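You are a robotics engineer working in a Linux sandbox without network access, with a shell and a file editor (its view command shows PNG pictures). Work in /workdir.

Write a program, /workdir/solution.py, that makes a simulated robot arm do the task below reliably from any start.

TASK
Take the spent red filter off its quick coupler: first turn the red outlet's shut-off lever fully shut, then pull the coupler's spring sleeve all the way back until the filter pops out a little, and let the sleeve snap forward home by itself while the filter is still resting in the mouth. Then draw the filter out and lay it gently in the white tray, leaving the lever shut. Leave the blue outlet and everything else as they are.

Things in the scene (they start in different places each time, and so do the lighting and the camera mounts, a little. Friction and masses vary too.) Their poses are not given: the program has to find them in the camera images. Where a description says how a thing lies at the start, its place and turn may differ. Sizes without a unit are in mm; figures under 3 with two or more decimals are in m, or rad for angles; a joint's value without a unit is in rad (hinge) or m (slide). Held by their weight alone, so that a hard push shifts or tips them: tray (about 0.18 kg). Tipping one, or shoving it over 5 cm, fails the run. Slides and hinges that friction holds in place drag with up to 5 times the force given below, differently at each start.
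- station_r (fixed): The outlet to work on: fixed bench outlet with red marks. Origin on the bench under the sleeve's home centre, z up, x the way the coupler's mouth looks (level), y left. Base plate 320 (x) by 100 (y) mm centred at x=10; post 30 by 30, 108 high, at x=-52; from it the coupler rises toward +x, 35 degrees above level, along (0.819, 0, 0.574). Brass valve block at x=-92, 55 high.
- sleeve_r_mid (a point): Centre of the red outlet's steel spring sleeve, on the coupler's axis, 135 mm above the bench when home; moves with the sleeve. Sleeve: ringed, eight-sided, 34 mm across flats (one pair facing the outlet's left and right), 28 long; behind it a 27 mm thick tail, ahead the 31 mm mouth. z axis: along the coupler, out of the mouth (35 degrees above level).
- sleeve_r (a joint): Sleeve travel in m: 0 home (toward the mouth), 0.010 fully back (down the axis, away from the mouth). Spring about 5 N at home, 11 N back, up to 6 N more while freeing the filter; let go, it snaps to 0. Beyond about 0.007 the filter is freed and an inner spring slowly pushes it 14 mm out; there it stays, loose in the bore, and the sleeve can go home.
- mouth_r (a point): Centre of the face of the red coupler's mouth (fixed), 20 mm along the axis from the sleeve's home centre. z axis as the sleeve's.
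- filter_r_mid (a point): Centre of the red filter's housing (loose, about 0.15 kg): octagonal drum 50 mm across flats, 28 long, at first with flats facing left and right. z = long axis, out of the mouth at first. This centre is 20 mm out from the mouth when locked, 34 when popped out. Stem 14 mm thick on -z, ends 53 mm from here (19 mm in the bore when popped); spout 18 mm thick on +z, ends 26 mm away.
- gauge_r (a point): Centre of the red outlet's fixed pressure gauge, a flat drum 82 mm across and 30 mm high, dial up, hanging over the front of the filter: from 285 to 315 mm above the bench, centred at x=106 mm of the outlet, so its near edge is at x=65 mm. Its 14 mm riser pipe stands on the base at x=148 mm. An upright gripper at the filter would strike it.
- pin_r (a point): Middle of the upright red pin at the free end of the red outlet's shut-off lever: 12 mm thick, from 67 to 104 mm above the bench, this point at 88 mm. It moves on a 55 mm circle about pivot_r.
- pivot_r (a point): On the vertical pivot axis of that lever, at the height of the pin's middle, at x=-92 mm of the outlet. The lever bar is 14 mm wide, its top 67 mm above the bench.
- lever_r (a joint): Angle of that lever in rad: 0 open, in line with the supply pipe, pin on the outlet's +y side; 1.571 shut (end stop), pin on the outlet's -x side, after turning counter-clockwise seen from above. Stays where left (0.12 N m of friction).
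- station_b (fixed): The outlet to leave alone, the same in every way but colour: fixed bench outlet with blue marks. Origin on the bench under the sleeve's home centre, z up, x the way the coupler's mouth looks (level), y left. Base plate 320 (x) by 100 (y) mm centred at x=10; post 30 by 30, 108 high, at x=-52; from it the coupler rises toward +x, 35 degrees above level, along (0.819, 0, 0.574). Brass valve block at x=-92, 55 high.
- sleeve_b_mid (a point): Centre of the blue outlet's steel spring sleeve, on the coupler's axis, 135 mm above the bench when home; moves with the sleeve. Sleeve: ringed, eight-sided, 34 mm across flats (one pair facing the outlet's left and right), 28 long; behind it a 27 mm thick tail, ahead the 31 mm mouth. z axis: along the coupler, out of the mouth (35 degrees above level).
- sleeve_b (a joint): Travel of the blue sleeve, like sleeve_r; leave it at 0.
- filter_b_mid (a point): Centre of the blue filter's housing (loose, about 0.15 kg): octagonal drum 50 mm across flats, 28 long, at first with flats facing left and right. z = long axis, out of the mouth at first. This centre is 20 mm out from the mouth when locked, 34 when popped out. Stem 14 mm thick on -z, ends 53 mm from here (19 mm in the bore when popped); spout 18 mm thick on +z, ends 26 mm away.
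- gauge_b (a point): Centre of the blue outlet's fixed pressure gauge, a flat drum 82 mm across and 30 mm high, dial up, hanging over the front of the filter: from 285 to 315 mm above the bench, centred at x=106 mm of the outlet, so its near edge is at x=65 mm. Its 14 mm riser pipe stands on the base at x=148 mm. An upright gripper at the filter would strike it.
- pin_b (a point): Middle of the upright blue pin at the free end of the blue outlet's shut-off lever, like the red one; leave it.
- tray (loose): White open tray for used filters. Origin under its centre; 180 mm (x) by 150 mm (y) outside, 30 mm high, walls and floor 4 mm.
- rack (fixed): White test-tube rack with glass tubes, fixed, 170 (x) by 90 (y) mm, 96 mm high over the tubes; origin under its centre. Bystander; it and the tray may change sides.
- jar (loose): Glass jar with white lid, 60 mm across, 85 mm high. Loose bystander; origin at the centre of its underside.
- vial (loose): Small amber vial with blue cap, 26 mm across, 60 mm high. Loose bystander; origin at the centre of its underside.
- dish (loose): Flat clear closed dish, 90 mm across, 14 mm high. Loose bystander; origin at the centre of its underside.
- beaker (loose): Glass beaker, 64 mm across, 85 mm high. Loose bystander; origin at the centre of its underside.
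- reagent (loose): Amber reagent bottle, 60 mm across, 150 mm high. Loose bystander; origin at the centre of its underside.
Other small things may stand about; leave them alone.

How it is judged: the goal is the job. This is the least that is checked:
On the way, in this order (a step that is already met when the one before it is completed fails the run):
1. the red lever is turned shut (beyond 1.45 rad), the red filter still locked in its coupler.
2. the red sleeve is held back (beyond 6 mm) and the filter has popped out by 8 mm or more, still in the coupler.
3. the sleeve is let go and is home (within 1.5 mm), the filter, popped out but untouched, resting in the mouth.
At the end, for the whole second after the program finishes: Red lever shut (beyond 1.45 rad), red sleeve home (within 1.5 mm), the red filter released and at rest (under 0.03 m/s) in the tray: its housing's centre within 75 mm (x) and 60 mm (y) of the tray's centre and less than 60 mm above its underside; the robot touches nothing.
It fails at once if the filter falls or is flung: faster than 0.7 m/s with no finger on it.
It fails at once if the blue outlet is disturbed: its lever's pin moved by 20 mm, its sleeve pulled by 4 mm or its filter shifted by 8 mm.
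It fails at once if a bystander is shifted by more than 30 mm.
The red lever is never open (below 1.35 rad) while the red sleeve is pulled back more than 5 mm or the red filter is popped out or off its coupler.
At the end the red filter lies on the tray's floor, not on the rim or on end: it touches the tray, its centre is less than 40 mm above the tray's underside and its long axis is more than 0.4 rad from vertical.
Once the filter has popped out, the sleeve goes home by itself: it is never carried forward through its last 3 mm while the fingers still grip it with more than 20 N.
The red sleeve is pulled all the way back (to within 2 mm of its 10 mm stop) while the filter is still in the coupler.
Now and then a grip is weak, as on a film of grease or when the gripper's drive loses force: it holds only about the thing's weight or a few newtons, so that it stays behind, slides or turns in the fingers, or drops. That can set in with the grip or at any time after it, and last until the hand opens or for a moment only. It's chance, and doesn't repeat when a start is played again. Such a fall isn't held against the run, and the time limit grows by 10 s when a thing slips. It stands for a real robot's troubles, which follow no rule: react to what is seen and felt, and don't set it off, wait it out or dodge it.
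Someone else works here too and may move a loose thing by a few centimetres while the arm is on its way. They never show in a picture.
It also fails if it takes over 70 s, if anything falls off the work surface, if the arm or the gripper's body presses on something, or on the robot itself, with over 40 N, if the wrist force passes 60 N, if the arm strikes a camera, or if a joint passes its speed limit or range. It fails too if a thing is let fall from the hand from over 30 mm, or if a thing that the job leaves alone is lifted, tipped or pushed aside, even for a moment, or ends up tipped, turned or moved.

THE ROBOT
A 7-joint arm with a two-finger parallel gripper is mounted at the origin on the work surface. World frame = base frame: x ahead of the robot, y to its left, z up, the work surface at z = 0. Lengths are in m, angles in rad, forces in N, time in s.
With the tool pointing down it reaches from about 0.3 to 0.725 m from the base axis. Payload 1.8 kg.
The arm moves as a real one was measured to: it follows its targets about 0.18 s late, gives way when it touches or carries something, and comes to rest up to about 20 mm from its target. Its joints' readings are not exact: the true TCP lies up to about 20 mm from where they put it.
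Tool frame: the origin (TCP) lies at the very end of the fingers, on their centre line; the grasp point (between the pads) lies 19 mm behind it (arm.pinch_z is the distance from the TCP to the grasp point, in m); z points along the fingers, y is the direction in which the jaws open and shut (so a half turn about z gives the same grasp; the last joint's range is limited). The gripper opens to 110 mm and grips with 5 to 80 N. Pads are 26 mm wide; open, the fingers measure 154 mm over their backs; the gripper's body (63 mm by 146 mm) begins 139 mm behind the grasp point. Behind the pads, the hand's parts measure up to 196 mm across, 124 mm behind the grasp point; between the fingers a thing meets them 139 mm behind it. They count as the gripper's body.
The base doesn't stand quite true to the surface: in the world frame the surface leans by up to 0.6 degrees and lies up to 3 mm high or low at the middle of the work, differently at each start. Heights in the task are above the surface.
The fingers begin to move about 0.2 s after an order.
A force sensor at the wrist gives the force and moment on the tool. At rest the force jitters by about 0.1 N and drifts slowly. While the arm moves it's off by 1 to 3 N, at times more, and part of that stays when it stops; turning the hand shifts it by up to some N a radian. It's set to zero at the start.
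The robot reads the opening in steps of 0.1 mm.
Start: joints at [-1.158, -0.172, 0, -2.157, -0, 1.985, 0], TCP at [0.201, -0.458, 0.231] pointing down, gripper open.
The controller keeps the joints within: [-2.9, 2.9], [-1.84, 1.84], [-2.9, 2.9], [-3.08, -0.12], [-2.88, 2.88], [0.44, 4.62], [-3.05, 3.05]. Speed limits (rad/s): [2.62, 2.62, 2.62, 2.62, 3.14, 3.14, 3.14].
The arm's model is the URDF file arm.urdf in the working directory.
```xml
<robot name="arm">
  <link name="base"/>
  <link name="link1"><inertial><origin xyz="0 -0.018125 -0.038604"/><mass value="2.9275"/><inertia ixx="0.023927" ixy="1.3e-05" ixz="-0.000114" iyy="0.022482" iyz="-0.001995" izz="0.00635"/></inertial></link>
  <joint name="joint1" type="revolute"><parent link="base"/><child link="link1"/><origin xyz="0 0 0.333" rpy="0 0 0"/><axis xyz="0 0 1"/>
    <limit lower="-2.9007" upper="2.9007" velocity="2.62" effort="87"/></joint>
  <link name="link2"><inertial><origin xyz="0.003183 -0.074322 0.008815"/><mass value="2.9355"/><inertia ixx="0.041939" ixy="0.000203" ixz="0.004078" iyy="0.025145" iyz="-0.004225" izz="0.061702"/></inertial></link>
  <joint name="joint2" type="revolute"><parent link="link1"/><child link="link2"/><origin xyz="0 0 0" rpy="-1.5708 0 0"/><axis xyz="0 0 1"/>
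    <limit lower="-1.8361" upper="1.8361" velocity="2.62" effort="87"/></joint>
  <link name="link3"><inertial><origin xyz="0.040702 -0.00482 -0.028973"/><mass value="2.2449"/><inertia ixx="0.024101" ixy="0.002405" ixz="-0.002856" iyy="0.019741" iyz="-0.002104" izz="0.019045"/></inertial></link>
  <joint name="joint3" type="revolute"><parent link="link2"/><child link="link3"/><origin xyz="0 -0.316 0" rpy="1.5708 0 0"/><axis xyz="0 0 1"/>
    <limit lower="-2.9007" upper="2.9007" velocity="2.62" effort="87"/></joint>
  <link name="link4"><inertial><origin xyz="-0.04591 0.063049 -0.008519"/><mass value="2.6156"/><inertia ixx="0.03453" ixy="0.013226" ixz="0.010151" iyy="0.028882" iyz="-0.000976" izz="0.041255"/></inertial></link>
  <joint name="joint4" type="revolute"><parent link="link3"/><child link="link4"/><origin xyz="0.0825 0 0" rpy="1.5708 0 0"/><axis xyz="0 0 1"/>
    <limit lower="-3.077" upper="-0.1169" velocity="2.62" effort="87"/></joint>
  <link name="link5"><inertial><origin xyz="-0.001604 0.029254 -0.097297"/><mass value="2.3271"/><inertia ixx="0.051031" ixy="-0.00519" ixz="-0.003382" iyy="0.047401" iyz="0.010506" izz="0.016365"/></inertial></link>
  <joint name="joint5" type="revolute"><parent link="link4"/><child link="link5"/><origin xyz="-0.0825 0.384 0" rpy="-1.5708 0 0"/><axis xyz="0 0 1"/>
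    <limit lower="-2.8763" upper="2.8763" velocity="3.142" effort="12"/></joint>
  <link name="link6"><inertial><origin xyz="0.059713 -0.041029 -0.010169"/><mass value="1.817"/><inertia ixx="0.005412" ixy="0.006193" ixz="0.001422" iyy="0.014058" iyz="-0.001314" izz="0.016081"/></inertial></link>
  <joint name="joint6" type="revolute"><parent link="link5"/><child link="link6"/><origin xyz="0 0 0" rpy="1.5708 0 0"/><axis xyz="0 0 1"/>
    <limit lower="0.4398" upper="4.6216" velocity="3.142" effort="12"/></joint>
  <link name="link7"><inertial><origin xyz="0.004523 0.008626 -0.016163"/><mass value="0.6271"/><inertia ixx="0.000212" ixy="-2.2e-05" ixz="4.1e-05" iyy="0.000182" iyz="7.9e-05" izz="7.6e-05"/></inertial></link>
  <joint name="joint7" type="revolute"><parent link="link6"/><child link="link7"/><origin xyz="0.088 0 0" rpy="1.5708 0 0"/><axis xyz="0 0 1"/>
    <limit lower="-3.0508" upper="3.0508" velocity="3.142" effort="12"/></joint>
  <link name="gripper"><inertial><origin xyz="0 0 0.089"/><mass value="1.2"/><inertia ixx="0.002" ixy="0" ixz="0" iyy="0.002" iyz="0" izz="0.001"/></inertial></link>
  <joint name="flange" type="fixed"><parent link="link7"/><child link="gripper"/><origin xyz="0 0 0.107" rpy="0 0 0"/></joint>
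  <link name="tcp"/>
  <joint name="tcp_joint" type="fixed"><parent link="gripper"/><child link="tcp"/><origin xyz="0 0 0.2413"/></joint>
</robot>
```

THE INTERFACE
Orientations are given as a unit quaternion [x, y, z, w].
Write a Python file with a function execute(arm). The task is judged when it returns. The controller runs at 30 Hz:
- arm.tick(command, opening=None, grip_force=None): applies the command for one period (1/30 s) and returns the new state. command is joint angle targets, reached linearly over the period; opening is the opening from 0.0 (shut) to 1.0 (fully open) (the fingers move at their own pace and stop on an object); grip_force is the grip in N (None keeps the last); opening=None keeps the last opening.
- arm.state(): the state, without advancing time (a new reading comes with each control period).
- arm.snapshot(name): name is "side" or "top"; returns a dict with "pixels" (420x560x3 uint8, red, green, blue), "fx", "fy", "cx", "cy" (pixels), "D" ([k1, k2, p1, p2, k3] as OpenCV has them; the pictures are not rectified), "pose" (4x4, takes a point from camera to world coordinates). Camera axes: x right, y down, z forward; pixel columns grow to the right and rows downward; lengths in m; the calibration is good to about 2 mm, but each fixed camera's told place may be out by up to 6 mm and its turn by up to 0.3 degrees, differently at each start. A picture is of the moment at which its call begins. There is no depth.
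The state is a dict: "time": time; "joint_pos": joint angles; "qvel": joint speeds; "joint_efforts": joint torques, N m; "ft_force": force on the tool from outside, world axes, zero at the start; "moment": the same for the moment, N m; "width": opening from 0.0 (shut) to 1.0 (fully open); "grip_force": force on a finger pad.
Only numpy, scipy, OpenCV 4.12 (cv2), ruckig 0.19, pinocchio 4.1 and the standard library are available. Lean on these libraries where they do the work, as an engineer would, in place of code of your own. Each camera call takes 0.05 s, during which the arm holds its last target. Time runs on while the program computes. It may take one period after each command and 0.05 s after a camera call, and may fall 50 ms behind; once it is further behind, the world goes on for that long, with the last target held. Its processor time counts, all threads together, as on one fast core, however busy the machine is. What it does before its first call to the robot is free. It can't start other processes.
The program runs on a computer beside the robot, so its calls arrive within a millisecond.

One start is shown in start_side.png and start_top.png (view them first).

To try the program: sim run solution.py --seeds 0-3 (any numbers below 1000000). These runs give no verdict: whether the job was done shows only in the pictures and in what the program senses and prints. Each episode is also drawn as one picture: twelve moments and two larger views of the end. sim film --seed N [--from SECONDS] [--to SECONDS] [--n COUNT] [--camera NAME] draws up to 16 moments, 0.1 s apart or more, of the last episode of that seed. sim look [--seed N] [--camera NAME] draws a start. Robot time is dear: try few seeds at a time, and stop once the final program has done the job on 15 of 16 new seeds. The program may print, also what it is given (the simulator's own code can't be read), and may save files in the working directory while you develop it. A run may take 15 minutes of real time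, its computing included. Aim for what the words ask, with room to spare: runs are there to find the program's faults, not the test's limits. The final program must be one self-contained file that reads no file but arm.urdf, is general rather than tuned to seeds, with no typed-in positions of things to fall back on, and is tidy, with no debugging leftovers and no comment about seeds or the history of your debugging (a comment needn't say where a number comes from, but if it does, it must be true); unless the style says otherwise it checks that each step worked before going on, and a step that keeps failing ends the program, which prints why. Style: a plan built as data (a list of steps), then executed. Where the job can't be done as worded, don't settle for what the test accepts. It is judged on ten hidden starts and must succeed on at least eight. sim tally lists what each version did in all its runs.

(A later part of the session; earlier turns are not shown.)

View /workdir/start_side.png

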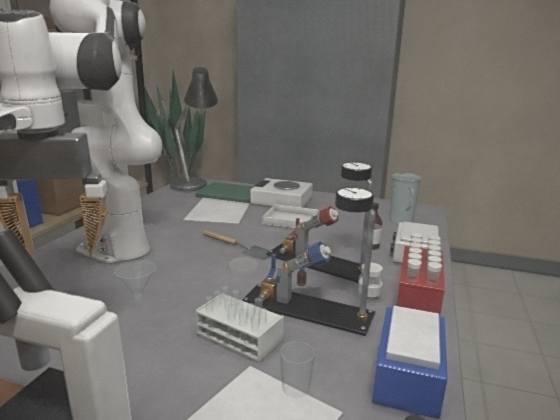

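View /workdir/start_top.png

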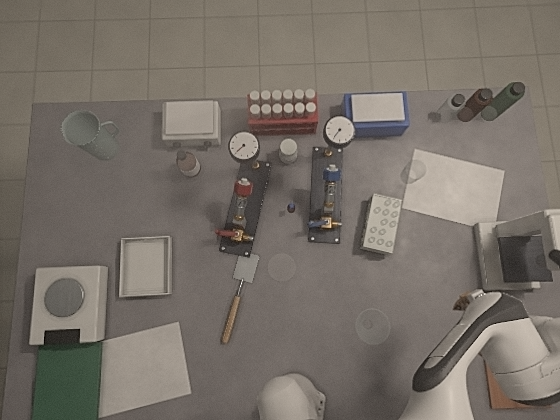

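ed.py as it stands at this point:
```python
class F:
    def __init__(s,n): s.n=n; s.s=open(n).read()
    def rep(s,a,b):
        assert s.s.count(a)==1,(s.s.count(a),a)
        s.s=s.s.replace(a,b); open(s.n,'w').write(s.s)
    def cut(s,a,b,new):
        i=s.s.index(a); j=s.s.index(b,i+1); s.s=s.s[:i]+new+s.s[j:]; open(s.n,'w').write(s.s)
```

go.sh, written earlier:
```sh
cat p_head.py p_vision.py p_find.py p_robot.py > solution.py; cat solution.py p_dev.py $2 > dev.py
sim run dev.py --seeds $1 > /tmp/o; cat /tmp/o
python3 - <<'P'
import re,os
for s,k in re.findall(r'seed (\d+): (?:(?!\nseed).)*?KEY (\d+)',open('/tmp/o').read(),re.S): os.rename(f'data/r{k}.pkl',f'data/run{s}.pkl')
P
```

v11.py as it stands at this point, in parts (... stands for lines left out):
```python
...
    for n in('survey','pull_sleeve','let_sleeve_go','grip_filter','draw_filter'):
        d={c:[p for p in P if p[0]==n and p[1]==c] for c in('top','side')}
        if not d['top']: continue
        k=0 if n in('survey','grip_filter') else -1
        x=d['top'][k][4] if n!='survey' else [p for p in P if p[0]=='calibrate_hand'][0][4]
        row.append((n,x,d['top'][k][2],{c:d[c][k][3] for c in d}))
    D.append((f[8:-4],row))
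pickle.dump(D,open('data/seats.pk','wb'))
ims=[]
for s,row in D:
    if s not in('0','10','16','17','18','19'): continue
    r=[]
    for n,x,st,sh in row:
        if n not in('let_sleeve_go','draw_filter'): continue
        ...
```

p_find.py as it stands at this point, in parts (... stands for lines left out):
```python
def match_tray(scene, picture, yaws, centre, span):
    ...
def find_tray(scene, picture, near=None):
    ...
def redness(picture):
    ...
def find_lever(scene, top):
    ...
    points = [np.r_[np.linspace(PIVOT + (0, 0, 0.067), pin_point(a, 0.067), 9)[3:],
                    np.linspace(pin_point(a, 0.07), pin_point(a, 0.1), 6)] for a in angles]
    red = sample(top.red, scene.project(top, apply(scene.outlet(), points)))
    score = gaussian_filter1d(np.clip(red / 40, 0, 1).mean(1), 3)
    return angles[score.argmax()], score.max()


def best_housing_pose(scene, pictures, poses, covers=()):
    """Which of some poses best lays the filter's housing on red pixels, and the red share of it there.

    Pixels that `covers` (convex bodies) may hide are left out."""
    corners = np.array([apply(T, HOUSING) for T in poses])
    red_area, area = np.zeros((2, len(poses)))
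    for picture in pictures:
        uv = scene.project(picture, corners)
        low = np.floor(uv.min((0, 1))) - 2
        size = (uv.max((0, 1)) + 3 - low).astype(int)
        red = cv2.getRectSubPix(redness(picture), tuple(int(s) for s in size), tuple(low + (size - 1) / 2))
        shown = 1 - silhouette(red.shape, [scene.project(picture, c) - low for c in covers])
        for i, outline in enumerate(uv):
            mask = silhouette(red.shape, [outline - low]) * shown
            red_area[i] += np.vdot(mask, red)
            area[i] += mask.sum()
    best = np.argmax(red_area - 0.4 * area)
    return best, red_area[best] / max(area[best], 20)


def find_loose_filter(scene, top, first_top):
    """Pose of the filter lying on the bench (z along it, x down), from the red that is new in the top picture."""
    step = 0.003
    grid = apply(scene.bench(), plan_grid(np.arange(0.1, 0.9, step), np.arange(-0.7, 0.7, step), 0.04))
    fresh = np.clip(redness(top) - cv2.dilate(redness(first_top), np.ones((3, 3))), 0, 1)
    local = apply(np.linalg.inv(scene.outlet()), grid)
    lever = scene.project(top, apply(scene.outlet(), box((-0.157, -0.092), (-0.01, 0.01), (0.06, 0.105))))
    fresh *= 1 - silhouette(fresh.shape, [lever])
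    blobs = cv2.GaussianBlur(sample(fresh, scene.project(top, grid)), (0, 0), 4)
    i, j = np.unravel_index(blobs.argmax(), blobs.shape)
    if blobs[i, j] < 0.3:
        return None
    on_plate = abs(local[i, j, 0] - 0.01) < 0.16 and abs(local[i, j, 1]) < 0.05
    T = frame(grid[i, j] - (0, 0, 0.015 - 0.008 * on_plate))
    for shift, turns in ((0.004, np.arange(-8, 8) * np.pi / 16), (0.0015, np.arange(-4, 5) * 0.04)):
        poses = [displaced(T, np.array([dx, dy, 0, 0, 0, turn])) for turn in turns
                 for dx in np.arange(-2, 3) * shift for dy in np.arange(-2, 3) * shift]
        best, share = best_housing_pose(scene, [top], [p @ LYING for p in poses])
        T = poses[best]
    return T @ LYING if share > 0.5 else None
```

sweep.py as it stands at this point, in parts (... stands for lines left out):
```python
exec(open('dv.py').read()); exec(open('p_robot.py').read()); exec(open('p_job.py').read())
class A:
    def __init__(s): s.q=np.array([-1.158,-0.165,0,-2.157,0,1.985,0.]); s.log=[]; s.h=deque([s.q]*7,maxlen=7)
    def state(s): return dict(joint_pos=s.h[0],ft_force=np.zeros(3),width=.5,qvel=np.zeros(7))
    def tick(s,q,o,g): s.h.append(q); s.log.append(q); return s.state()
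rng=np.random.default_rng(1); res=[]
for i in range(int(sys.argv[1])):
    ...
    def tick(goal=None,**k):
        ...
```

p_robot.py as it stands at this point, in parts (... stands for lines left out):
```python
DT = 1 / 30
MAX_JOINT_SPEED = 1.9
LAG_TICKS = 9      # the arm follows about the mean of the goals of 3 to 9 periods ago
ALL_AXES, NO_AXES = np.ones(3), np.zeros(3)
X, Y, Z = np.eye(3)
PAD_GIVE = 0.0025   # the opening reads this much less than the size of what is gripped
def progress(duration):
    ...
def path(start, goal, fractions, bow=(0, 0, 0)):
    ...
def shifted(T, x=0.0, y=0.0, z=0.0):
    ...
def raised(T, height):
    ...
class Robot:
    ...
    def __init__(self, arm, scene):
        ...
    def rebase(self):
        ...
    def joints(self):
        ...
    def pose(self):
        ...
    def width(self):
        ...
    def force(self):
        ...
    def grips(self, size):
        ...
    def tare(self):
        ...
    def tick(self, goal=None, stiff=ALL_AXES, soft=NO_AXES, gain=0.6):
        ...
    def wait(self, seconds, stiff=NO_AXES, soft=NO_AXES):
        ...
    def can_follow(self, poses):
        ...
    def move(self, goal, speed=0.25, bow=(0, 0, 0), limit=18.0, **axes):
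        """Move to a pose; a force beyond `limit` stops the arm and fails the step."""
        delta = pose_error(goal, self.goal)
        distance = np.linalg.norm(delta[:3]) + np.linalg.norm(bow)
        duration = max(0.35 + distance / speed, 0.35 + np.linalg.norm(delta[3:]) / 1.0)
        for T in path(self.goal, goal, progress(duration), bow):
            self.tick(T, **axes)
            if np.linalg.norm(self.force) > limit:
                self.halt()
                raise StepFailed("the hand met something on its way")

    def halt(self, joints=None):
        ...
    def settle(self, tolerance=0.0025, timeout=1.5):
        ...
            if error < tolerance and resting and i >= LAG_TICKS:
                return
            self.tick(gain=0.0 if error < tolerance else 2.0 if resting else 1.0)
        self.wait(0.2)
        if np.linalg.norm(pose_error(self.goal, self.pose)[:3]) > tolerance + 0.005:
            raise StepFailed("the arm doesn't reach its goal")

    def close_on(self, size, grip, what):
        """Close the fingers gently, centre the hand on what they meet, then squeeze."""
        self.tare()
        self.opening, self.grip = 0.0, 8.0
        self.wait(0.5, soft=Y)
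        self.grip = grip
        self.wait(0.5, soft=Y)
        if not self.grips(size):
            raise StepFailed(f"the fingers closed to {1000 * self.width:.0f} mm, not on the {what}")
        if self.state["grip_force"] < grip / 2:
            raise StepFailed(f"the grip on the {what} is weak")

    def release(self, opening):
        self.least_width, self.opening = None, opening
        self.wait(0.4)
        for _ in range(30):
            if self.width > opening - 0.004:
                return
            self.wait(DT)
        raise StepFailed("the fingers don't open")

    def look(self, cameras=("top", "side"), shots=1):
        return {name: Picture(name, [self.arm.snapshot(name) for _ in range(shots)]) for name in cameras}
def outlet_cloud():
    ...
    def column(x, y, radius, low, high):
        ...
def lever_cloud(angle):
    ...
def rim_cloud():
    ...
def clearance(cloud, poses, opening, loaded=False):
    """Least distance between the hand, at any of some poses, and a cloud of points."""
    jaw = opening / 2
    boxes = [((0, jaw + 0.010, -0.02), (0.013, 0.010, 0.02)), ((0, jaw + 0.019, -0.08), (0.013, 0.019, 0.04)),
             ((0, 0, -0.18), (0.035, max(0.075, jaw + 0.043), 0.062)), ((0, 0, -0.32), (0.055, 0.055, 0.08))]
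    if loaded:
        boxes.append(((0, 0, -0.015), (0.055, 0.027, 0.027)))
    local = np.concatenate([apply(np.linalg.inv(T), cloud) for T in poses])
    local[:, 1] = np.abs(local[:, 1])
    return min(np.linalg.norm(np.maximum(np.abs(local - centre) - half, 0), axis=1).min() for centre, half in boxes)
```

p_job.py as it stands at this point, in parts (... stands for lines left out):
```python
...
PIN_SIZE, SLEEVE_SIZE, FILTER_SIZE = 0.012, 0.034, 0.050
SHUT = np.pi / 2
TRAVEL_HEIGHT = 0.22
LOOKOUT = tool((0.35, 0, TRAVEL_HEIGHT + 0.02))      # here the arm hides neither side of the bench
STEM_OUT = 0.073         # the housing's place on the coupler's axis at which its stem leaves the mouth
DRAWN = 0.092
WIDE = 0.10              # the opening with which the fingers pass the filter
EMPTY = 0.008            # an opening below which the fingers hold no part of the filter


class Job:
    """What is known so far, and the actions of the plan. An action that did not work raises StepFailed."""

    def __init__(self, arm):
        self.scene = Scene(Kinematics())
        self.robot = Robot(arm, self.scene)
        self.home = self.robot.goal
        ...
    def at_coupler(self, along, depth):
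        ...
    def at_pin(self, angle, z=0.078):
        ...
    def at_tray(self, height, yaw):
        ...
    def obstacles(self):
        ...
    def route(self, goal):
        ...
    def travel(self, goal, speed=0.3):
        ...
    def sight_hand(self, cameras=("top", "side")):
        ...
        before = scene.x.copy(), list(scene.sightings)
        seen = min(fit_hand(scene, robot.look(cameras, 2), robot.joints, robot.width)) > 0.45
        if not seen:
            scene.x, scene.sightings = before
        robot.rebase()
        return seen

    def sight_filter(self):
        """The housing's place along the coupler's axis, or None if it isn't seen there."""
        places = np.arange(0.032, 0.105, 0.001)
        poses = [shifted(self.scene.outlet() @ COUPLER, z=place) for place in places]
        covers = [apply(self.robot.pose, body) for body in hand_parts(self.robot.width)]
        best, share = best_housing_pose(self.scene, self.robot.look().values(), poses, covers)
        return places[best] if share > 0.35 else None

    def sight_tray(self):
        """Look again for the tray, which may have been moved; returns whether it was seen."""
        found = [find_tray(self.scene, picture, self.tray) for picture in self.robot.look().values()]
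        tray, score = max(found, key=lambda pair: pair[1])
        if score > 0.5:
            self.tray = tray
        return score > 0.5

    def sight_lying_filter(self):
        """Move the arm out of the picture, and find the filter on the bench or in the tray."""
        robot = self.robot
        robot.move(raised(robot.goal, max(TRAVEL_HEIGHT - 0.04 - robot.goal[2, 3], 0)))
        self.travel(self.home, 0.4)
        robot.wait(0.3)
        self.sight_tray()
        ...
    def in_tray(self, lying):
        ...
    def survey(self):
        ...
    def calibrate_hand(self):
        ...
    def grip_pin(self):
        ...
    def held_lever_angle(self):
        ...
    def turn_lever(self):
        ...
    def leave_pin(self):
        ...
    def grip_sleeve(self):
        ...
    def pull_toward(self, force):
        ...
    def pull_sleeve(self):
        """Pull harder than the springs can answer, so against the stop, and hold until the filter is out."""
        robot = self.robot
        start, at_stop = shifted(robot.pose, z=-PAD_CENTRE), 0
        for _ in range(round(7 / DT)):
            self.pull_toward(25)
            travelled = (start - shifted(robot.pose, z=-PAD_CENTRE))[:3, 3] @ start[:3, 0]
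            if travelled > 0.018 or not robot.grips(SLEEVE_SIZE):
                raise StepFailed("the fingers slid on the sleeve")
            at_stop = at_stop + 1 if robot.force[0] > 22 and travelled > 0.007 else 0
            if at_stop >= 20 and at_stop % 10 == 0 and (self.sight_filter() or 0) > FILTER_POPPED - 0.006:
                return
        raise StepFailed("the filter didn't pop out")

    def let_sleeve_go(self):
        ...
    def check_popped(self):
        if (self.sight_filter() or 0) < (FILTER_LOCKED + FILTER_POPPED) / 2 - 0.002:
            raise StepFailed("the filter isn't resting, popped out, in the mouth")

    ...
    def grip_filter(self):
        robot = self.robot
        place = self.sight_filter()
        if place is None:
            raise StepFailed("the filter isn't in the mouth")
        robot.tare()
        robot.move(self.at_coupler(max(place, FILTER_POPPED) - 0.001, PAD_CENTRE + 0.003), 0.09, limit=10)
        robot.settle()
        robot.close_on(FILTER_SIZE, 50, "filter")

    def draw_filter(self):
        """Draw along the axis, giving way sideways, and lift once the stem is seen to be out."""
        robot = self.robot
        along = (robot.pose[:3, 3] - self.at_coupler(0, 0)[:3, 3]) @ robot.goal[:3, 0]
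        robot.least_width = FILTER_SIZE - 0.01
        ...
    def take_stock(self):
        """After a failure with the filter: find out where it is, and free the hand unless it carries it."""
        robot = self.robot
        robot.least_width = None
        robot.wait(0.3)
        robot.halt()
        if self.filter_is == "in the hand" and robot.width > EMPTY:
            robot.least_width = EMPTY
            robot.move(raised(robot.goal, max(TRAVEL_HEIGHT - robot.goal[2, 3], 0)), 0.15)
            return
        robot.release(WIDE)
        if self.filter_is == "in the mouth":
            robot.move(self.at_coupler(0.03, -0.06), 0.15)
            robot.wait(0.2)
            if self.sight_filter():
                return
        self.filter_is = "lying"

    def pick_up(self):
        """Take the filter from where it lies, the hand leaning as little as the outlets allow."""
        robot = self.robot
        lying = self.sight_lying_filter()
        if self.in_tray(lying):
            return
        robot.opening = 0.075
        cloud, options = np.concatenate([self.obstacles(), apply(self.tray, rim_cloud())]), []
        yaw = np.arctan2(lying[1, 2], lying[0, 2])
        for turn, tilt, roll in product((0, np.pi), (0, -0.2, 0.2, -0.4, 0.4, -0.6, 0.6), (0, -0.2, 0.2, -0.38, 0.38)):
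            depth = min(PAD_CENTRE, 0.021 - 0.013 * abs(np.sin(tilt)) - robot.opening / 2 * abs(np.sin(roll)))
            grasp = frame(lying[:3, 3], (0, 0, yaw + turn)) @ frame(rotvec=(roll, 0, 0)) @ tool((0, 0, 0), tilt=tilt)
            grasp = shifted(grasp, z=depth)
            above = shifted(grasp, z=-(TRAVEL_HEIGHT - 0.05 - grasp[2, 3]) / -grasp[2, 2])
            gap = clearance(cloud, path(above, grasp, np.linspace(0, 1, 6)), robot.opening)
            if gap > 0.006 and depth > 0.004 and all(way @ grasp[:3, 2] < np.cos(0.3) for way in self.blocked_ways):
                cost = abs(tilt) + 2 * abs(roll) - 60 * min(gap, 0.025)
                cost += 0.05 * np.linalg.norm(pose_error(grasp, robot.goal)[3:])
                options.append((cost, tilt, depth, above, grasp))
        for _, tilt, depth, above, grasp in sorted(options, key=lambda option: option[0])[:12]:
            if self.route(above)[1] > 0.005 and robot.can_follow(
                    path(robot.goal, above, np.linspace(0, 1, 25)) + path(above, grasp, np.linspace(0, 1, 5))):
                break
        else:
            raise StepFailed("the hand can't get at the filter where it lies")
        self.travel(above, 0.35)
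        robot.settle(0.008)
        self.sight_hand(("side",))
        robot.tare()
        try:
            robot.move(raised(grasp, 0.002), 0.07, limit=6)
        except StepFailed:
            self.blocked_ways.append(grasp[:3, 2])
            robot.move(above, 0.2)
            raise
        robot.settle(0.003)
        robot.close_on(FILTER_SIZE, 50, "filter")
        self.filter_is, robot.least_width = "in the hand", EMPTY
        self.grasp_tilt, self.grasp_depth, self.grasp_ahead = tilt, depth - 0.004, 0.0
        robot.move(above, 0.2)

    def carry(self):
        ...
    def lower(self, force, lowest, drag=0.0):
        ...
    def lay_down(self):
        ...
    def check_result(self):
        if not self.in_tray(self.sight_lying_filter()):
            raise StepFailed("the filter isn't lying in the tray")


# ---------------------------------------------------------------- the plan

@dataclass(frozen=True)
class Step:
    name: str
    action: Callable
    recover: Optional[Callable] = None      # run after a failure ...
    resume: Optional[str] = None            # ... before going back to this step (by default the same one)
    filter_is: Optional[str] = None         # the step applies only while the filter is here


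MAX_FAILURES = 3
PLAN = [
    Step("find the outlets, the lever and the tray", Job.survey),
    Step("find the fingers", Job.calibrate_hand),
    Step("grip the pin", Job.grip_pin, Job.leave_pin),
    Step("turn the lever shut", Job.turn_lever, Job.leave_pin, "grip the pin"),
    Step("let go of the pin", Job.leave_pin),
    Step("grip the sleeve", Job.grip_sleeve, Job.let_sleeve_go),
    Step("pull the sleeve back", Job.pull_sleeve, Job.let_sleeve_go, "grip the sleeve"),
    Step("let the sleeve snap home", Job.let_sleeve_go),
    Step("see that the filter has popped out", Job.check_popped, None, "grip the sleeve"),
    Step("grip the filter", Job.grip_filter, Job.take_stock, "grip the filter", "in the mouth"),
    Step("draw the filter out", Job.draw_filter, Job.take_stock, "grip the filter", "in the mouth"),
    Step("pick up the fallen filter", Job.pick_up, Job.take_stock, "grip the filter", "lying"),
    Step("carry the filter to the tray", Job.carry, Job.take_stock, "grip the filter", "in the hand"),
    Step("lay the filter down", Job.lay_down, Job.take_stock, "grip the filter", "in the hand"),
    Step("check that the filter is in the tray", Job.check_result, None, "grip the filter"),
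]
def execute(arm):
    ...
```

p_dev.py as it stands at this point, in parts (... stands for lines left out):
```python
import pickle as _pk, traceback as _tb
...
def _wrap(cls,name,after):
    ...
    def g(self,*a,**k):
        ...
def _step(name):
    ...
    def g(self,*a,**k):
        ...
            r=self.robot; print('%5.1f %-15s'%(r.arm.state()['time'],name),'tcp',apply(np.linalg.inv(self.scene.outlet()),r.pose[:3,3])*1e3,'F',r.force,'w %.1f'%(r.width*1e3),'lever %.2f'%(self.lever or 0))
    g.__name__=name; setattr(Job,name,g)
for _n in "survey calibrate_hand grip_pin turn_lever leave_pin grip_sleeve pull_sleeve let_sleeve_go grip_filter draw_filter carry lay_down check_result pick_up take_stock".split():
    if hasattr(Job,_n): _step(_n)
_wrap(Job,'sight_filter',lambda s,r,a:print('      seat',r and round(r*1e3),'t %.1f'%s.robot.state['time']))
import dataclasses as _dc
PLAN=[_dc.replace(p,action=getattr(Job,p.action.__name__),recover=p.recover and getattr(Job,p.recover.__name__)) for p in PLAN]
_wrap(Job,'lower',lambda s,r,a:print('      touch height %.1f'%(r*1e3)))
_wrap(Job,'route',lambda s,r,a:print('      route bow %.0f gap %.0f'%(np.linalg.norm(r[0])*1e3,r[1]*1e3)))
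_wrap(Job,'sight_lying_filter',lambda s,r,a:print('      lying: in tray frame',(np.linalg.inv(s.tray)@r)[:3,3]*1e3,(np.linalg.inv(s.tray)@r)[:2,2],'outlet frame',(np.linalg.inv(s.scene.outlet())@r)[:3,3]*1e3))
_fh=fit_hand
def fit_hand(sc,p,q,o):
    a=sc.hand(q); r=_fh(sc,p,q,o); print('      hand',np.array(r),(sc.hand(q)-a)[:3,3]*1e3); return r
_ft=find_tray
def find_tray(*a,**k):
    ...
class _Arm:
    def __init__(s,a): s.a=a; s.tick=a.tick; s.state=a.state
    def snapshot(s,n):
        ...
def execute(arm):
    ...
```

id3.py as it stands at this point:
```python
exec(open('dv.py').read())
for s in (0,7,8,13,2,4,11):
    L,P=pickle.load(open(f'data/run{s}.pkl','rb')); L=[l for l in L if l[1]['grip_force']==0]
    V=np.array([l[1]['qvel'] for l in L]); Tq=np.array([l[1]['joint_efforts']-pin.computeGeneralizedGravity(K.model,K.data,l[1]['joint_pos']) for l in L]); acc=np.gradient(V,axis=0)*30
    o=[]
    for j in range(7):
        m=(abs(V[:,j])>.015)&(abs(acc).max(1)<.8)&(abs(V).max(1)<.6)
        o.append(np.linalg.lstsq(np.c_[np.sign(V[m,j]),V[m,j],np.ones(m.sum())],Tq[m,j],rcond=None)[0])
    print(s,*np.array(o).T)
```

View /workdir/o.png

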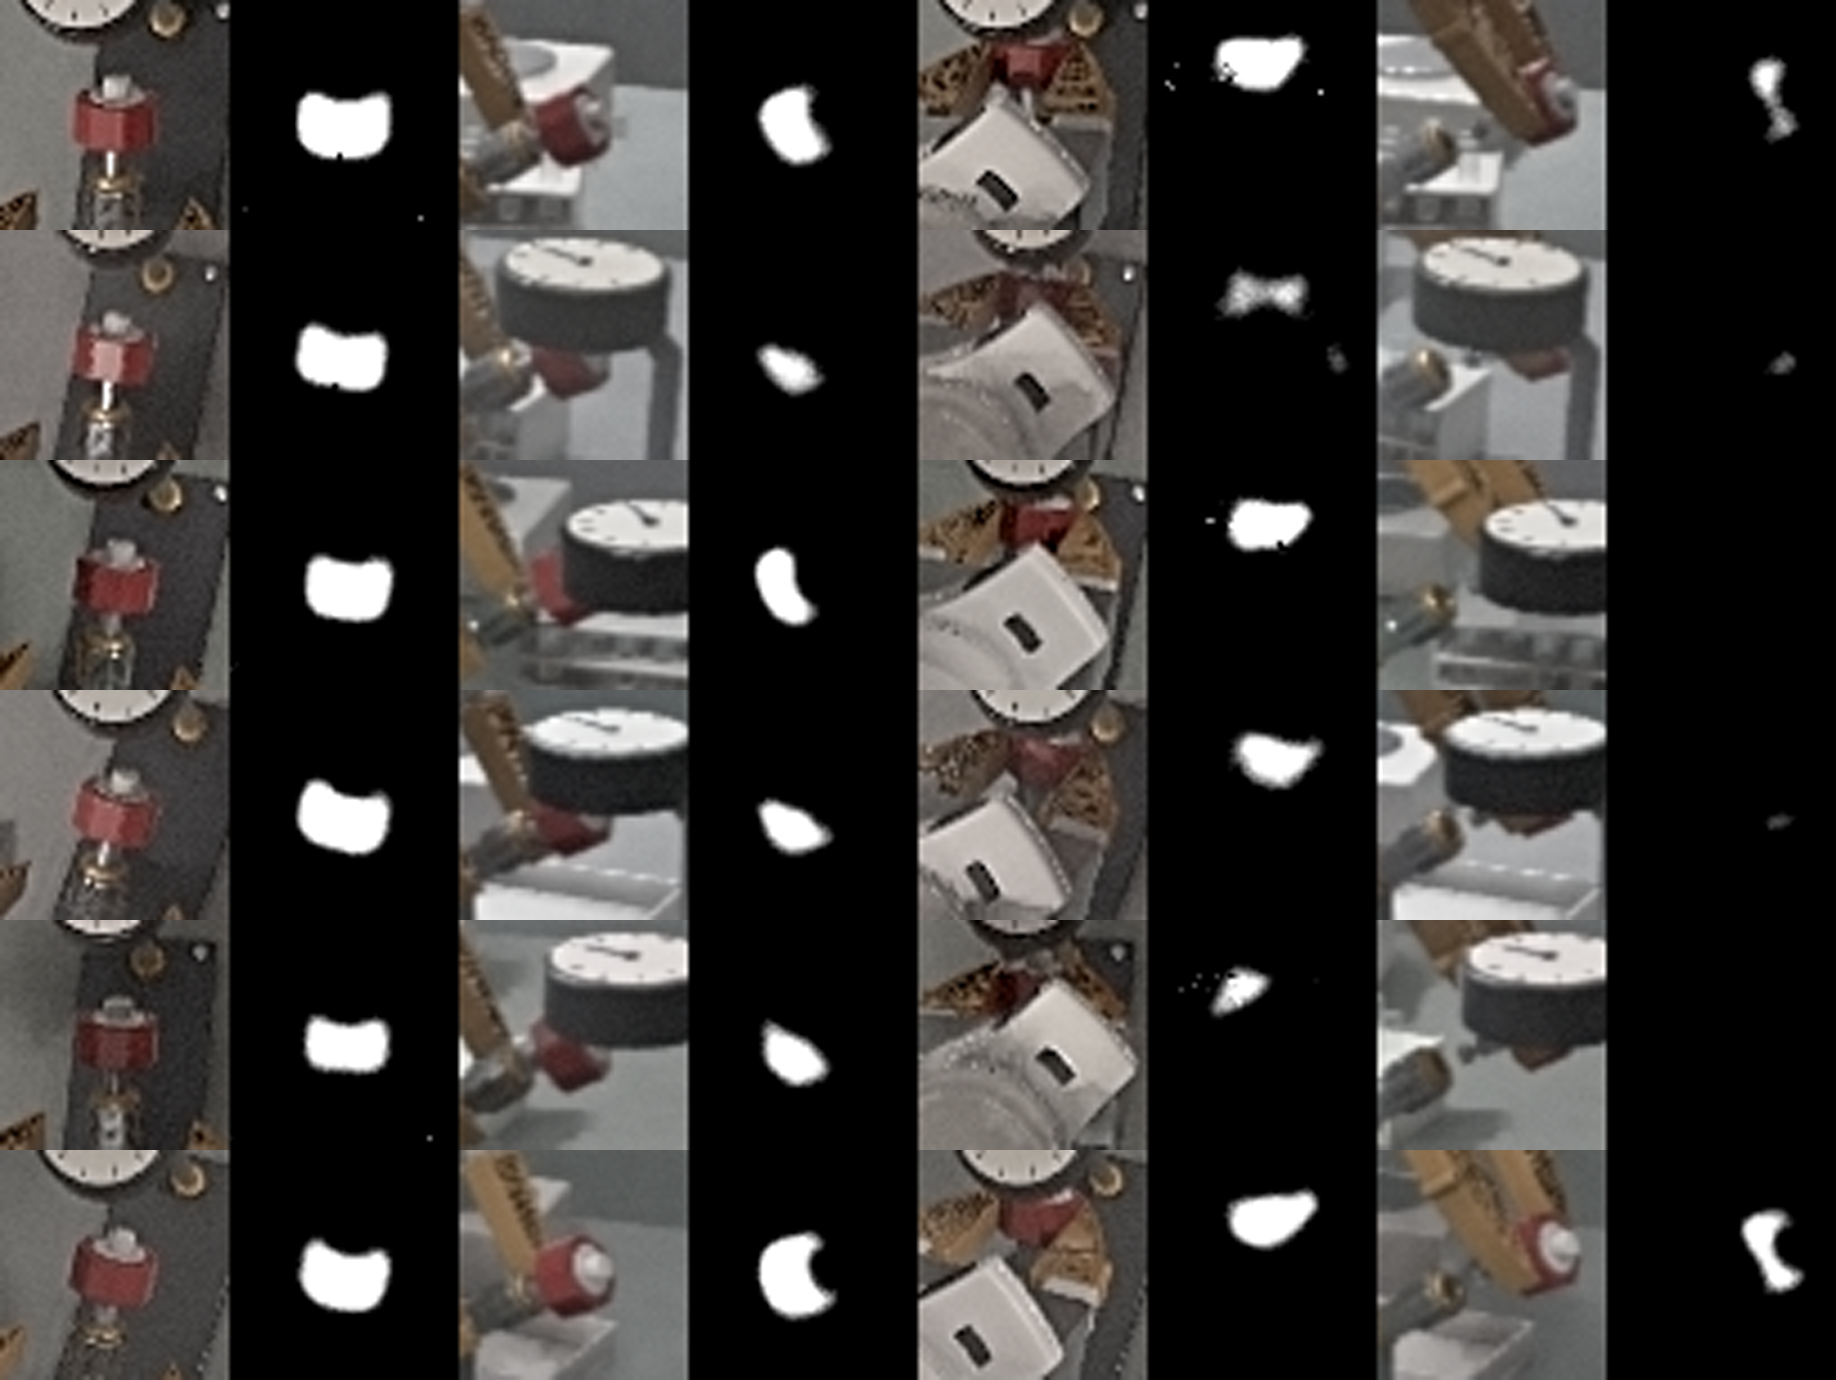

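```bash
cd /workdir; cat > v12.py <<'E'
exec(open('dv.py').read())
def cent(sc,p):
    places=np.arange(.0,.13,.001); A=sc.outlet()@COUPLER
    pts=apply(A,np.array([[(0,y,s) for y in np.linspace(-.022,.022,15)] for s in places]))
    w=sample(redness(p),sc.project(p,pts)).mean(1); return w@places/max(w.sum(),1e-6),w.sum()
for s,row in pickle.load(open('data/seats.pk','rb')):
    o=[];o2=[]
    for n,x,st,sh in row:
        sc=Scene(K); sc.x=x; p=Picture('top',[sh['top']]); places=np.arange(.032,.105,.001)
        b,share=best_housing_pose(sc,[p],[sc.outlet()@COUPLER@frame((0,0,z)) for z in places],[apply(sc.hand(st['joint_pos']),g) for g in hand_parts(st['width']*.11)])
        o.append('%3.0f/%.2f'%(places[b]*1e3,share)); c,w=cent(sc,p); o2.append('%5.1f/%2.0f'%(c*1e3,w))
    print('%3s'%s,*o,' | ',*o2)
E
python3 v12.py
```

```text
  0  38/0.75  53/0.76  53/0.76  53/0.76  85/0.77  |   34.0/40  50.8/40  50.8/40  50.8/40  95.0/29
  1  37/0.78  53/0.75  53/0.75  82/0.88  |   33.5/40  50.6/38  50.8/38  92.5/27
  2  38/0.84  54/0.84  54/0.84  87/0.86  |   35.0/45  51.9/45  51.9/45  93.6/36
  3  39/0.80  55/0.79  55/0.80  85/0.96  |   35.6/40  52.2/39  52.0/40  90.8/34
  4  38/0.81  54/0.76  54/0.76  84/0.80  |   35.6/41  51.7/38  51.8/38  91.0/24
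  5  37/0.83  54/0.83  54/0.82  83/0.83  |   35.6/38  52.8/37  52.8/37  91.1/20
  6  37/0.83  54/0.73  54/0.72  54/0.73  83/0.81  |   35.0/39  52.3/34  52.3/34  52.2/34  92.1/21
  7  39/0.90  54/0.87  55/0.88  54/0.87  86/0.92  |   37.4/42  53.4/40  53.4/40  53.3/40  89.7/34
  8  37/0.81  53/0.80  53/0.80  53/0.80  81/0.85  |   34.2/40  51.2/39  51.1/39  51.1/39  88.8/25
  9  36/0.83  53/0.84  53/0.83  52/0.83  88/0.95  |   35.0/40  52.1/40  51.8/40  51.8/40  93.5/32
 10  37/0.77  54/0.75  53/0.76  53/0.75  81/0.47  |   34.3/39  51.2/37  51.0/37  51.1/37  96.3/13
 11  38/0.77  54/0.73  54/0.74  54/0.74  84/0.91  |   35.5/38  51.5/36  51.9/36  51.9/36  90.1/30
 12  39/0.86  55/0.86  55/0.86  55/0.86  88/0.94  |   37.3/41  53.6/41  53.6/40  53.6/40  91.6/37
 13  38/0.79  53/0.79  53/0.79  53/0.79  85/0.95  |   35.4/38  52.4/38  52.3/38  52.4/38  92.2/28
 14  39/0.78  55/0.76  55/0.76  55/0.77  88/0.93  |   36.3/40  52.9/38  52.9/38  52.9/38  93.1/33
 15  40/0.73  56/0.70  56/0.70  56/0.71  85/0.73  |   36.3/40  53.2/38  53.1/38  53.1/39  94.3/27
 16  38/0.73  53/0.72  53/0.72  53/0.73  86/0.87  |   34.6/39  50.7/39  50.7/39  50.6/39  95.4/28
 17  38/0.73  54/0.73  54/0.74  54/0.74  82/0.66  |   33.0/40  50.1/40  50.2/40  50.1/40  93.6/25
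 18  36/0.79  53/0.63  53/0.64  53/0.64  73/0.42  |   34.3/39  51.4/32  51.4/32  51.5/33  90.1/ 9
 19  39/0.71  55/0.70  55/0.70  55/0.70  85/0.72  |   34.9/41  51.6/39  51.5/39  51.6/39  93.9/30
```

```bash
cd /workdir; python3 - <<'E'
from ed import F
f=F('p_find.py')
f.cut("def best_housing_pose","def find_loose_filter",'''def find_filter_on_axis(scene, top):
    """The place along the red coupler's axis at which the top picture shows the filter's housing, or None."""
    places = np.arange(0, 0.13, 0.001)
    points = [[(0, y, place) for y in np.linspace(-0.022, 0.022, 15)] for place in places]
    red = sample(redness(top), scene.project(top, apply(scene.outlet() @ COUPLER, points))).mean(1)
    return red @ places / red.sum() if red.sum() > 5 else None


def best_housing_pose(scene, picture, poses):
    """Which of some poses best lays the filter's housing on red pixels, and the red share of it there."""
    uv = scene.project(picture, [apply(T, HOUSING) for T in poses])
    low = np.floor(uv.min((0, 1))) - 2
    size = (uv.max((0, 1)) + 3 - low).astype(int)
    red = cv2.getRectSubPix(redness(picture), tuple(int(s) for s in size), tuple(low + (size - 1) / 2))
    masks = np.array([silhouette(red.shape, [outline - low]) for outline in uv])
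    red_area, area = (masks * red).sum((1, 2)), masks.sum((1, 2))
    best = np.argmax(red_area - 0.4 * area)
    return best, red_area[best] / area[best]


''')
f.rep("best_housing_pose(scene, [top], [p","best_housing_pose(scene, top, [p")
f=F('p_robot.py')
f.cut("    jaw = opening / 2\n","    if loaded:",'''    jaw = opening / 2
    boxes = [((0, 0, -0.195), (0.033, 0.075, 0.047)),           # centre and half size: the body,
             ((0, 0, -0.32), (0.048, 0.048, 0.08)),             # the wrist
             ((0.04, 0.04, -0.28), (0.03, 0.03, 0.025))]        # and the handle on it
    for side in (-1, 1):
        boxes += [((0, side * (jaw + 0.010), -0.02), (0.013, 0.010, 0.02)),
                  ((0, side * (jaw + 0.019), -0.08), (0.013, 0.019, 0.04)),
                  ((0, side * (jaw + 0.022), -0.14), (0.018, 0.022, 0.025))]
''')
f.rep("    local[:, 1] = np.abs(local[:, 1])\n","")
f.rep("    return min(np.linalg.norm(np.maximum(np.abs(local","    local = local[(np.abs(local[:, :2]) < 0.2).all(1)]\n    return min(np.linalg.norm(np.maximum(np.abs(local")
f.rep("- half, 0), axis=1).min() for centre, half in boxes)","- half, 0), axis=1).min(initial=0.1)\n               for centre, half in boxes)")
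f.cut("    def close_on","    def release",'''    def close_on(self, size, grip, what):
        """Close the fingers gently, centre the hand on what they meet, then squeeze; a weak grip is taken again."""
        self.tare()
        for _ in range(3):
            self.opening, self.grip = 0.0, 8.0
            self.wait(0.5, soft=Y)
            self.grip = grip
            self.wait(0.5, soft=Y)
            if not self.grips(size):
                raise StepFailed(f"the fingers closed to {1000 * self.width:.0f} mm, not on the {what}")
            if self.state["grip_force"] > grip / 2:
                return
            print(f"The grip on the {what} is weak.")
            self.release(size + 0.025)
            self.wait(0.2)
        raise StepFailed(f"the grip on the {what} stays weak")

''')
f=F('p_job.py')
f.cut("    def sight_filter(","    def sight_tray",'''    def sight_filter(self):
        return find_filter_on_axis(self.scene, self.robot.look(("top",))["top"])

    def filter_has_popped(self):
        return (self.sight_filter() or 0) > (FILTER_LOCKED + FILTER_POPPED) / 2 - 0.001

    def filter_is_in_mouth(self):
        """From above, a filter that fell on the base plate looks much the same; the side picture decides."""
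        top, side = self.robot.look().values()
        place = find_filter_on_axis(self.scene, top)
        if place is None:
            return False
        seated = shifted(self.scene.outlet() @ COUPLER, z=place)
        sight_line = seated[:3, 3] - top.pose[:3, 3]
        fallen = frame(sight_line * (0.033 - seated[2, 3]) / sight_line[2]) @ seated
        return best_housing_pose(self.scene, side, [seated])[1] + 0.1 > best_housing_pose(self.scene, side, [fallen])[1]

''')
f.rep("(self.sight_filter() or 0) > FILTER_POPPED - 0.006:","self.filter_has_popped():")
f.rep("if (self.sight_filter() or 0) < (FILTER_LOCKED + FILTER_POPPED) / 2 - 0.002:","if not self.filter_has_popped():")
f.rep("            if self.sight_filter():\n","            if self.filter_is_in_mouth():\n")
f.rep('''        robot.close_on(FILTER_SIZE, 50, "filter")

    def draw''','''        try:
            robot.close_on(FILTER_SIZE, 50, "filter")
        finally:
            if robot.width < EMPTY:
                self.filter_is = "lying"

    def draw''')
f.cut("    def pick_up(self):","    def carry",'''    def plan_pick(self, lying):
        """A way to grip the lying filter, the hand leaning as little as the outlets and the tray allow."""
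        robot = self.robot
        cloud, options = np.concatenate([self.obstacles(), apply(self.tray, rim_cloud())]), []
        yaw = np.arctan2(lying[1, 2], lying[0, 2])
        leans = (0, -0.15, 0.15, -0.3, 0.3, -0.45, 0.45, -0.62, 0.62)
        for turn, tilt, roll in product((0, np.pi), leans, leans):
            opening = 0.075 if abs(roll) < 0.2 else 0.066
            centred = frame(lying[:3, 3], (0, 0, yaw + turn)) @ frame(rotvec=(roll, 0, 0)) @ tool((0, 0, 0), tilt=tilt)
            x_rise, y_rise, z_fall = np.abs(centred[2, :3])
            depth = min(PAD_CENTRE, (0.022 - 0.013 * x_rise - opening / 2 * y_rise) / z_fall)
            if depth < 0.003 or any(way @ centred[:3, 2] > np.cos(0.28) for way in self.blocked_ways):
                continue
            grasp = shifted(centred, z=depth)
            above = shifted(grasp, z=(grasp[2, 3] - 0.19) / z_fall)
            gap = clearance(cloud, path(above, grasp, np.linspace(0, 1, 7)), opening)
            if gap > 0.005:
                cost = abs(tilt) + 1.5 * abs(roll) - 70 * min(gap, 0.025)
                cost += 0.05 * np.linalg.norm(pose_error(grasp, robot.goal)[3:])
                options.append((cost, Pick(above, grasp, opening, tilt, depth)))
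        for _, pick in sorted(options, key=lambda option: option[0])[:20]:
            robot.opening = pick.opening
            for back in (0.0, 0.12):
                entry = frame(-back * self.scene.outlet()[:3, 0]) @ raised(pick.above, back / 6)
                legs = [path(a, b, np.linspace(0, 1, n)) for a, b, n in
                        ((robot.goal, entry, 25), (entry, pick.above, 6), (pick.above, pick.grasp, 6))]
                if (clearance(cloud, legs[1], pick.opening) > 0.008 and self.route(entry)[1] > 0.02
                        and robot.can_follow(sum(legs, []))):
                    return entry, pick
        raise StepFailed("the hand can't get at the filter where it lies")

    def pick_up(self):
        robot = self.robot
        lying = self.sight_lying_filter()
        if self.in_tray(lying):
            return
        entry, pick = self.plan_pick(lying)
        self.travel(entry, 0.4)
        robot.move(pick.above, 0.15)
        robot.settle(0.006)
        self.sight_hand(("side",))
        robot.tare()
        try:
            robot.move(pick.grasp, 0.08, limit=6)
            robot.settle()
            robot.close_on(FILTER_SIZE, 50, "filter")
            self.filter_is, robot.least_width = "in the hand", EMPTY
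            self.grasp_tilt, self.grasp_depth, self.grasp_ahead = pick.tilt, pick.depth - 0.002, 0.0
        finally:
            if self.filter_is == "lying":
                if robot.opening:
                    self.blocked_ways.append(pick.grasp[:3, 2])
                robot.release(pick.opening)
            robot.move(pick.above, 0.15)
            robot.move(entry, 0.2)

''')
f.rep('''class Job:''','''@dataclass
class Pick:
    above: np.ndarray
    grasp: np.ndarray
    opening: float
    tilt: float
    depth: float


class Job:''')
f=F('p_robot.py')
f.rep('''        distance = np.linalg.norm(delta[:3]) + np.linalg.norm(bow)
''','''        if np.abs(delta).max() < 1e-4:
            return
        distance = np.linalg.norm(delta[:3]) + np.linalg.norm(bow)
''')
f=F('p_dev.py'); f.rep("_wrap(Job,'lower'","_wrap(Job,'plan_pick',lambda s,r,a:print('      pick tilt %.2f depth %.0f'%(r[1].tilt,r[1].depth*1e3),r[1].grasp[:3,2]@s.scene.outlet()[:3,:3]))\n_wrap(Job,'lower'")
E
cat > sw2.py <<'E'
exec(open('sweep.py').read().split('rng=')[0])
rng=np.random.default_rng(0)
for s in (17,4,7,12,10,11):
    L,P=pickle.load(open(f'data/run{s}.pkl','rb')); out=[]
    for k in range(9):
        j=Job(A()); j.scene.x=P[-1][4].copy(); j.robot.rebase(); j.lever=1.57; j.tray=frame((.45,-.42,0))
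        x,y,yaw=(85,6,0) if k==0 else (rng.uniform(30,110),rng.uniform(-40,40),rng.normal(0,.7))
        ly=j.scene.outlet()@frame((x/1e3,y/1e3,.033),(0,0,yaw))@LYING; t=time.process_time()
        try: e,p=j.plan_pick(ly); r='t%.2f d%.0f'%(p.tilt,p.depth*1e3)
        except StepFailed: r='FAIL'
        out.append('(%.0f,%.0f,%.1f)%s %.1fs'%(x,y,yaw,r,time.process_time()-t))
    print(s,*out,sep=' | ')
E
python3 sw2.py
```

```text
17 | (85,6,0.0)t0.00 d3 0.3s | (81,-18,0.4)t0.00 d3 0.3s | (31,25,0.3)t0.62 d11 0.4s | (79,18,-0.5)t0.15 d7 0.3s | (105,25,0.0)t0.15 d7 0.2s | (99,-37,-0.9)t0.00 d3 0.2s | (44,29,-0.2)FAIL 0.4s | (54,-6,-0.1)t0.00 d3 0.2s | (40,14,0.2)t-0.15 d7 0.4s
4 | (85,6,0.0)t0.00 d3 0.4s | (79,-9,-0.5)t0.15 d7 0.5s | (108,15,0.2)t0.30 d5 0.4s | (85,-9,-0.1)t0.00 d3 0.4s | (88,2,0.2)t0.00 d3 0.4s | (69,31,0.5)t0.00 d8 0.4s | (59,6,1.1)t0.30 d5 0.3s | (78,-13,0.2)t0.00 d3 0.4s | (101,-22,1.4)t-0.45 d8 0.4s
7 | (85,6,0.0)t0.00 d3 0.3s | (37,27,0.3)t0.62 d11 0.3s | (49,30,0.5)t0.00 d13 0.3s | (57,-28,0.3)t0.00 d3 0.2s | (94,-22,-0.5)t0.00 d8 0.3s | (62,-24,1.2)t-0.62 d17 0.3s | (76,-16,-0.2)t0.00 d3 0.3s | (46,35,0.4)FAIL 0.4s | (38,10,0.5)t0.45 d12 0.3s
12 | (85,6,0.0)t0.00 d3 0.3s | (65,36,1.3)t0.30 d9 0.2s | (110,36,0.7)FAIL 0.2s | (91,-0,0.1)t0.00 d3 0.2s | (93,-7,-0.8)t0.00 d3 0.2s | (87,35,0.4)t0.00 d8 0.2s | (88,34,1.2)t0.00 d3 0.3s | (31,29,-0.3)FAIL 0.2s | (107,-28,0.7)t0.15 d7 0.2s
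10 | (85,6,0.0)t0.15 d7 0.3s | (101,26,-0.9)t0.45 d8 0.2s | (49,24,0.7)t-0.15 d7 0.3s | (51,3,0.6)t-0.30 d5 0.2s | (104,-37,0.4)t0.30 d9 0.3s | (79,-38,-0.4)t0.00 d8 0.3s | (31,21,0.1)t0.62 d11 0.3s | (104,-35,1.0)t-0.15 d7 0.3s | (35,-12,0.8)t-0.45 d3 0.3s
11 | (85,6,0.0)t0.30 d5 0.4s | (107,5,0.1)t-0.30 d5 0.3s | (49,31,-0.5)FAIL 0.3s | (40,-17,0.2)t-0.45 d8 0.3s | (74,25,-0.7)FAIL 0.3s | (53,-7,0.9)t0.30 d5 0.3s | (80,37,1.0)t0.00 d3 0.3s | (74,8,0.9)t0.15 d7 0.3s | (42,-7,0.3)t-0.45 d12 0.3s
```

```bash
cd /workdir; sed -i 's/cost = abs(tilt) + 1.5 \* abs(roll) - 70 \* min(gap, 0.025)/cost = abs(tilt) + abs(roll) - 70 * min(gap, 0.025) - 60 * min(depth, 0.012)/' p_job.py
F='grep -v -e route -e drawn -e KEY -e leave_pin -e survey -e calib -e _pin -e turn_l -e tray.\['
(cat inj.py; echo "INJ=('draw_filter',1.3,.35,'open')") > i.py; bash go.sh 17,20,21 i.py | $F
```

```text
seed 17: ran (67.65 s, 2.98 s of it while the program computed)
  peaks (forces smoothed over 0.04 s; joint_speed as a share of its limit): {'wrist_N': 24.64, 'joint_speed': 0.69}
  printed:
          hand [0.85 0.99] [-6.1  -4.37 -7.08]
          hand [0.95] [-2.27  0.13 -0.95]
          hand [0.9  0.99] [-0.05  0.57  0.23]
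     18.8 grip_sleeve     tcp [  8.45  -1.32 117.66] F [-0.62  1.4  -2.12] w 31.3 lever 1.62
          seat 50 t 21.1
     21.2 pull_sleeve     tcp [ -0.84  -1.19 110.98] F [24.7  -1.23 -0.21] w 31.3 lever 1.62
     22.8 let_sleeve_go   tcp [ -2.77   2.62 109.72] F [0.22 0.05 0.11] w 100.0 lever 1.62
          seat 50 t 22.8
          seat 50 t 22.8
     25.5 grip_filter     tcp [ 55.12  -1.45 149.45] F [-0.15 -0.71 -0.24] w 47.5 lever 1.62
    INJECT 26.7833
          seat 103 t 27.2
     27.5 draw_filter     tcp [ 89.85  -0.38 172.61] F [-0.09 -0.25 -0.03] w 5.8 lever 1.62
    Could not draw the filter out: it slipped from the fingers.
     28.7 take_stock      tcp [ 87.31   1.01 181.84] F [-0.07 -0.24 -0.11] w 97.6 lever 1.62
          lying: in tray frame [ 124.33 -196.98   32.99] [0.12 0.99] outlet frame [73.86 -9.96 32.99]
          pick tilt -0.45 depth 8 [ 0.27  0.42 -0.86]
          hand [0.98] [0.16 0.21 0.36]
     39.8 pick_up         tcp [ 22.06 -87.33 193.26] F [-0.46 -0.14 -0.8 ] w 66.0 lever 1.62
    Could not pick up the fallen filter: the hand met something on its way.
     40.8 take_stock      tcp [ 17.6  -90.45 192.24] F [-0.05 -0.04 -0.  ] w 98.8 lever 1.62
          lying: in tray frame [ 124.33 -196.97   32.99] [0.12 0.99] outlet frame [ 73.95 -10.18  32.99]
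          pick tilt -0.62 depth 17 [ 0.01  0.57 -0.82]
          hand [0.62] [-0.02  0.27  0.11]
     52.3 pick_up         tcp [  73.15 -120.86  189.59] F [ 0.8  -0.16  1.38] w 47.6 lever 1.62
     56.3 carry           tcp [-71.69 182.5  218.6 ] F [ 0.03 -0.16  0.5 ] w 47.6 lever 1.62
          touch height -2.2
     62.3 lay_down        tcp [-77.22 173.81  75.76] F [-1.57  0.15 -2.34] w 70.0 lever 1.62
          lying: in tray frame [ 5.41  4.2  24.96] [ 1. -0.] outlet frame [-64.5  177.99  24.96]
     66.2 check_result    tcp [-134.09 -725.82  222.08] F [-0.04 -0.51 -1.39] w 70.0 lever 1.62
    Done: the lever is shut and the red filter lies in the tray.
seed 20: ran (52.95 s, 2.55 s of it while the program computed)
  peaks (forces smoothed over 0.04 s; joint_speed as a share of its limit): {'wrist_N': 24.8, 'joint_speed': 0.66}; upsets: ['tray was moved 26 mm at 40.4 s']
  printed:
          hand [0.79 0.96] [-3.88  5.81 -9.44]
          hand [0.89] [-1.28 -2.73  0.1 ]
          hand [0.9  0.96] [0.19 0.17 0.34]
     17.6 grip_sleeve     tcp [  8.19  -1.1  117.46] F [-1.08  0.38  1.24] w 31.3 lever 1.61
          seat 51 t 19.9
     20.1 pull_sleeve     tcp [ -0.98  -0.88 110.55] F [24.8   0.45 -1.12] w 31.3 lever 1.61
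     21.7 let_sleeve_go   tcp [ -3.46  -3.06 108.38] F [-0.29 -0.24  0.31] w 100.0 lever 1.61
          seat 51 t 21.7
          seat 51 t 21.7
     24.3 grip_filter     tcp [ 54.67  -0.45 149.3 ] F [-0.22  1.18  0.03] w 47.6 lever 1.61
    INJECT 25.625
          seat 93 t 26.1
     26.4 draw_filter     tcp [ 90.39  -0.38 173.08] F [-0.25  0.11  0.  ] w 5.8 lever 1.61
    Could not draw the filter out: it slipped from the fingers.
     27.5 take_stock      tcp [ 89.68  -1.28 182.29] F [-0.14 -0.12 -0.15] w 97.6 lever 1.61
          lying: in tray frame [ 177.59 -502.26   33.06] [ 0.95 -0.33] outlet frame [83.6  25.5  33.06]
          pick tilt 0.15 depth 7 [-0.01 -0.45 -0.89]
          hand [0.5] [-2.48  2.11  0.17]
     38.7 pick_up         tcp [ 85.9  101.93 186.56] F [ 0.09 -0.45  0.53] w 49.3 lever 1.61
     41.5 carry           tcp [-90.22 527.53 223.1 ] F [-0.42  0.72  0.56] w 49.3 lever 1.61
          touch height -8.7
     47.8 lay_down        tcp [-102.54  546.04   77.07] F [ 0.81 -0.23 -2.38] w 70.0 lever 1.61
          lying: in tray frame [-0.44  8.26 25.07] [0.94 0.33] outlet frame [-108.23  553.36   25.07]
     51.6 check_result    tcp [-341.53 -245.02  218.97] F [-0.29 -0.94 -1.79] w 70.0 lever 1.61
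    Done: the lever is shut and the red filter lies in the tray.
seed 21: ran (56.21 s, 2.54 s of it while the program computed)
  peaks (forces smoothed over 0.04 s; joint_speed as a share of its limit): {'wrist_N': 24.77, 'joint_speed': 0.61}
  printed:
          hand [1. 1.] [-2.39 -2.33 -6.24]
          hand [0.83] [-3.84  2.59  0.18]
          hand [0.98 1.  ] [-0.04  0.64  0.61]
     19.3 grip_sleeve     tcp [  8.7   -0.55 117.71] F [-2.86  2.14 -4.81] w 31.3 lever 1.60
          seat 53 t 21.6
     21.7 pull_sleeve     tcp [ -0.53  -0.94 110.74] F [24.77 -1.14  0.21] w 31.3 lever 1.60
     23.3 let_sleeve_go   tcp [ -1.51   0.77 109.16] F [-0.2  -0.02  0.18] w 100.0 lever 1.60
          seat 53 t 23.3
          seat 53 t 23.3
     26.0 grip_filter     tcp [ 54.83  -0.37 148.94] F [-0.23  0.26 -0.41] w 47.4 lever 1.60
    INJECT 27.3
          seat 103 t 27.8
     28.1 draw_filter     tcp [ 92.53   0.16 173.43] F [-0.23  0.13 -0.12] w 5.8 lever 1.60
    Could not draw the filter out: it slipped from the fingers.
     29.2 take_stock      tcp [ 92.74   0.2  179.22] F [-0.06  0.22  0.11] w 97.6 lever 1.60
          lying: in tray frame [ 243.89 -170.29   32.97] [0.81 0.59] outlet frame [ 79.48 -14.29  32.97]
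          pick tilt -0.15 depth 7 [-0.13  0.44 -0.89]
          hand [0.55] [0.01 0.6  0.43]
     41.1 pick_up         tcp [100.44 -91.71 186.95] F [-0.74 -1.11  3.17] w 49.2 lever 1.60
     44.7 carry           tcp [-164.62  160.99  222.91] F [-0.25 -0.29  0.75] w 49.2 lever 1.60
          touch height -4.3
     50.8 lay_down        tcp [-163.28  160.72   82.99] F [-0.48 -0.33 -3.59] w 70.0 lever 1.60
          lying: in tray frame [ 8.63 -4.89 25.03] [1.   0.01] outlet frame [-154.96  152.15   25.03]
     54.8 check_result    tcp [-350.28 -710.31  217.34] F [ 0.33 -0.55 -2.06] w 70.0 lever 1.60
    Done: the lever is shut and the red filter lies in the tray.
3 run
```

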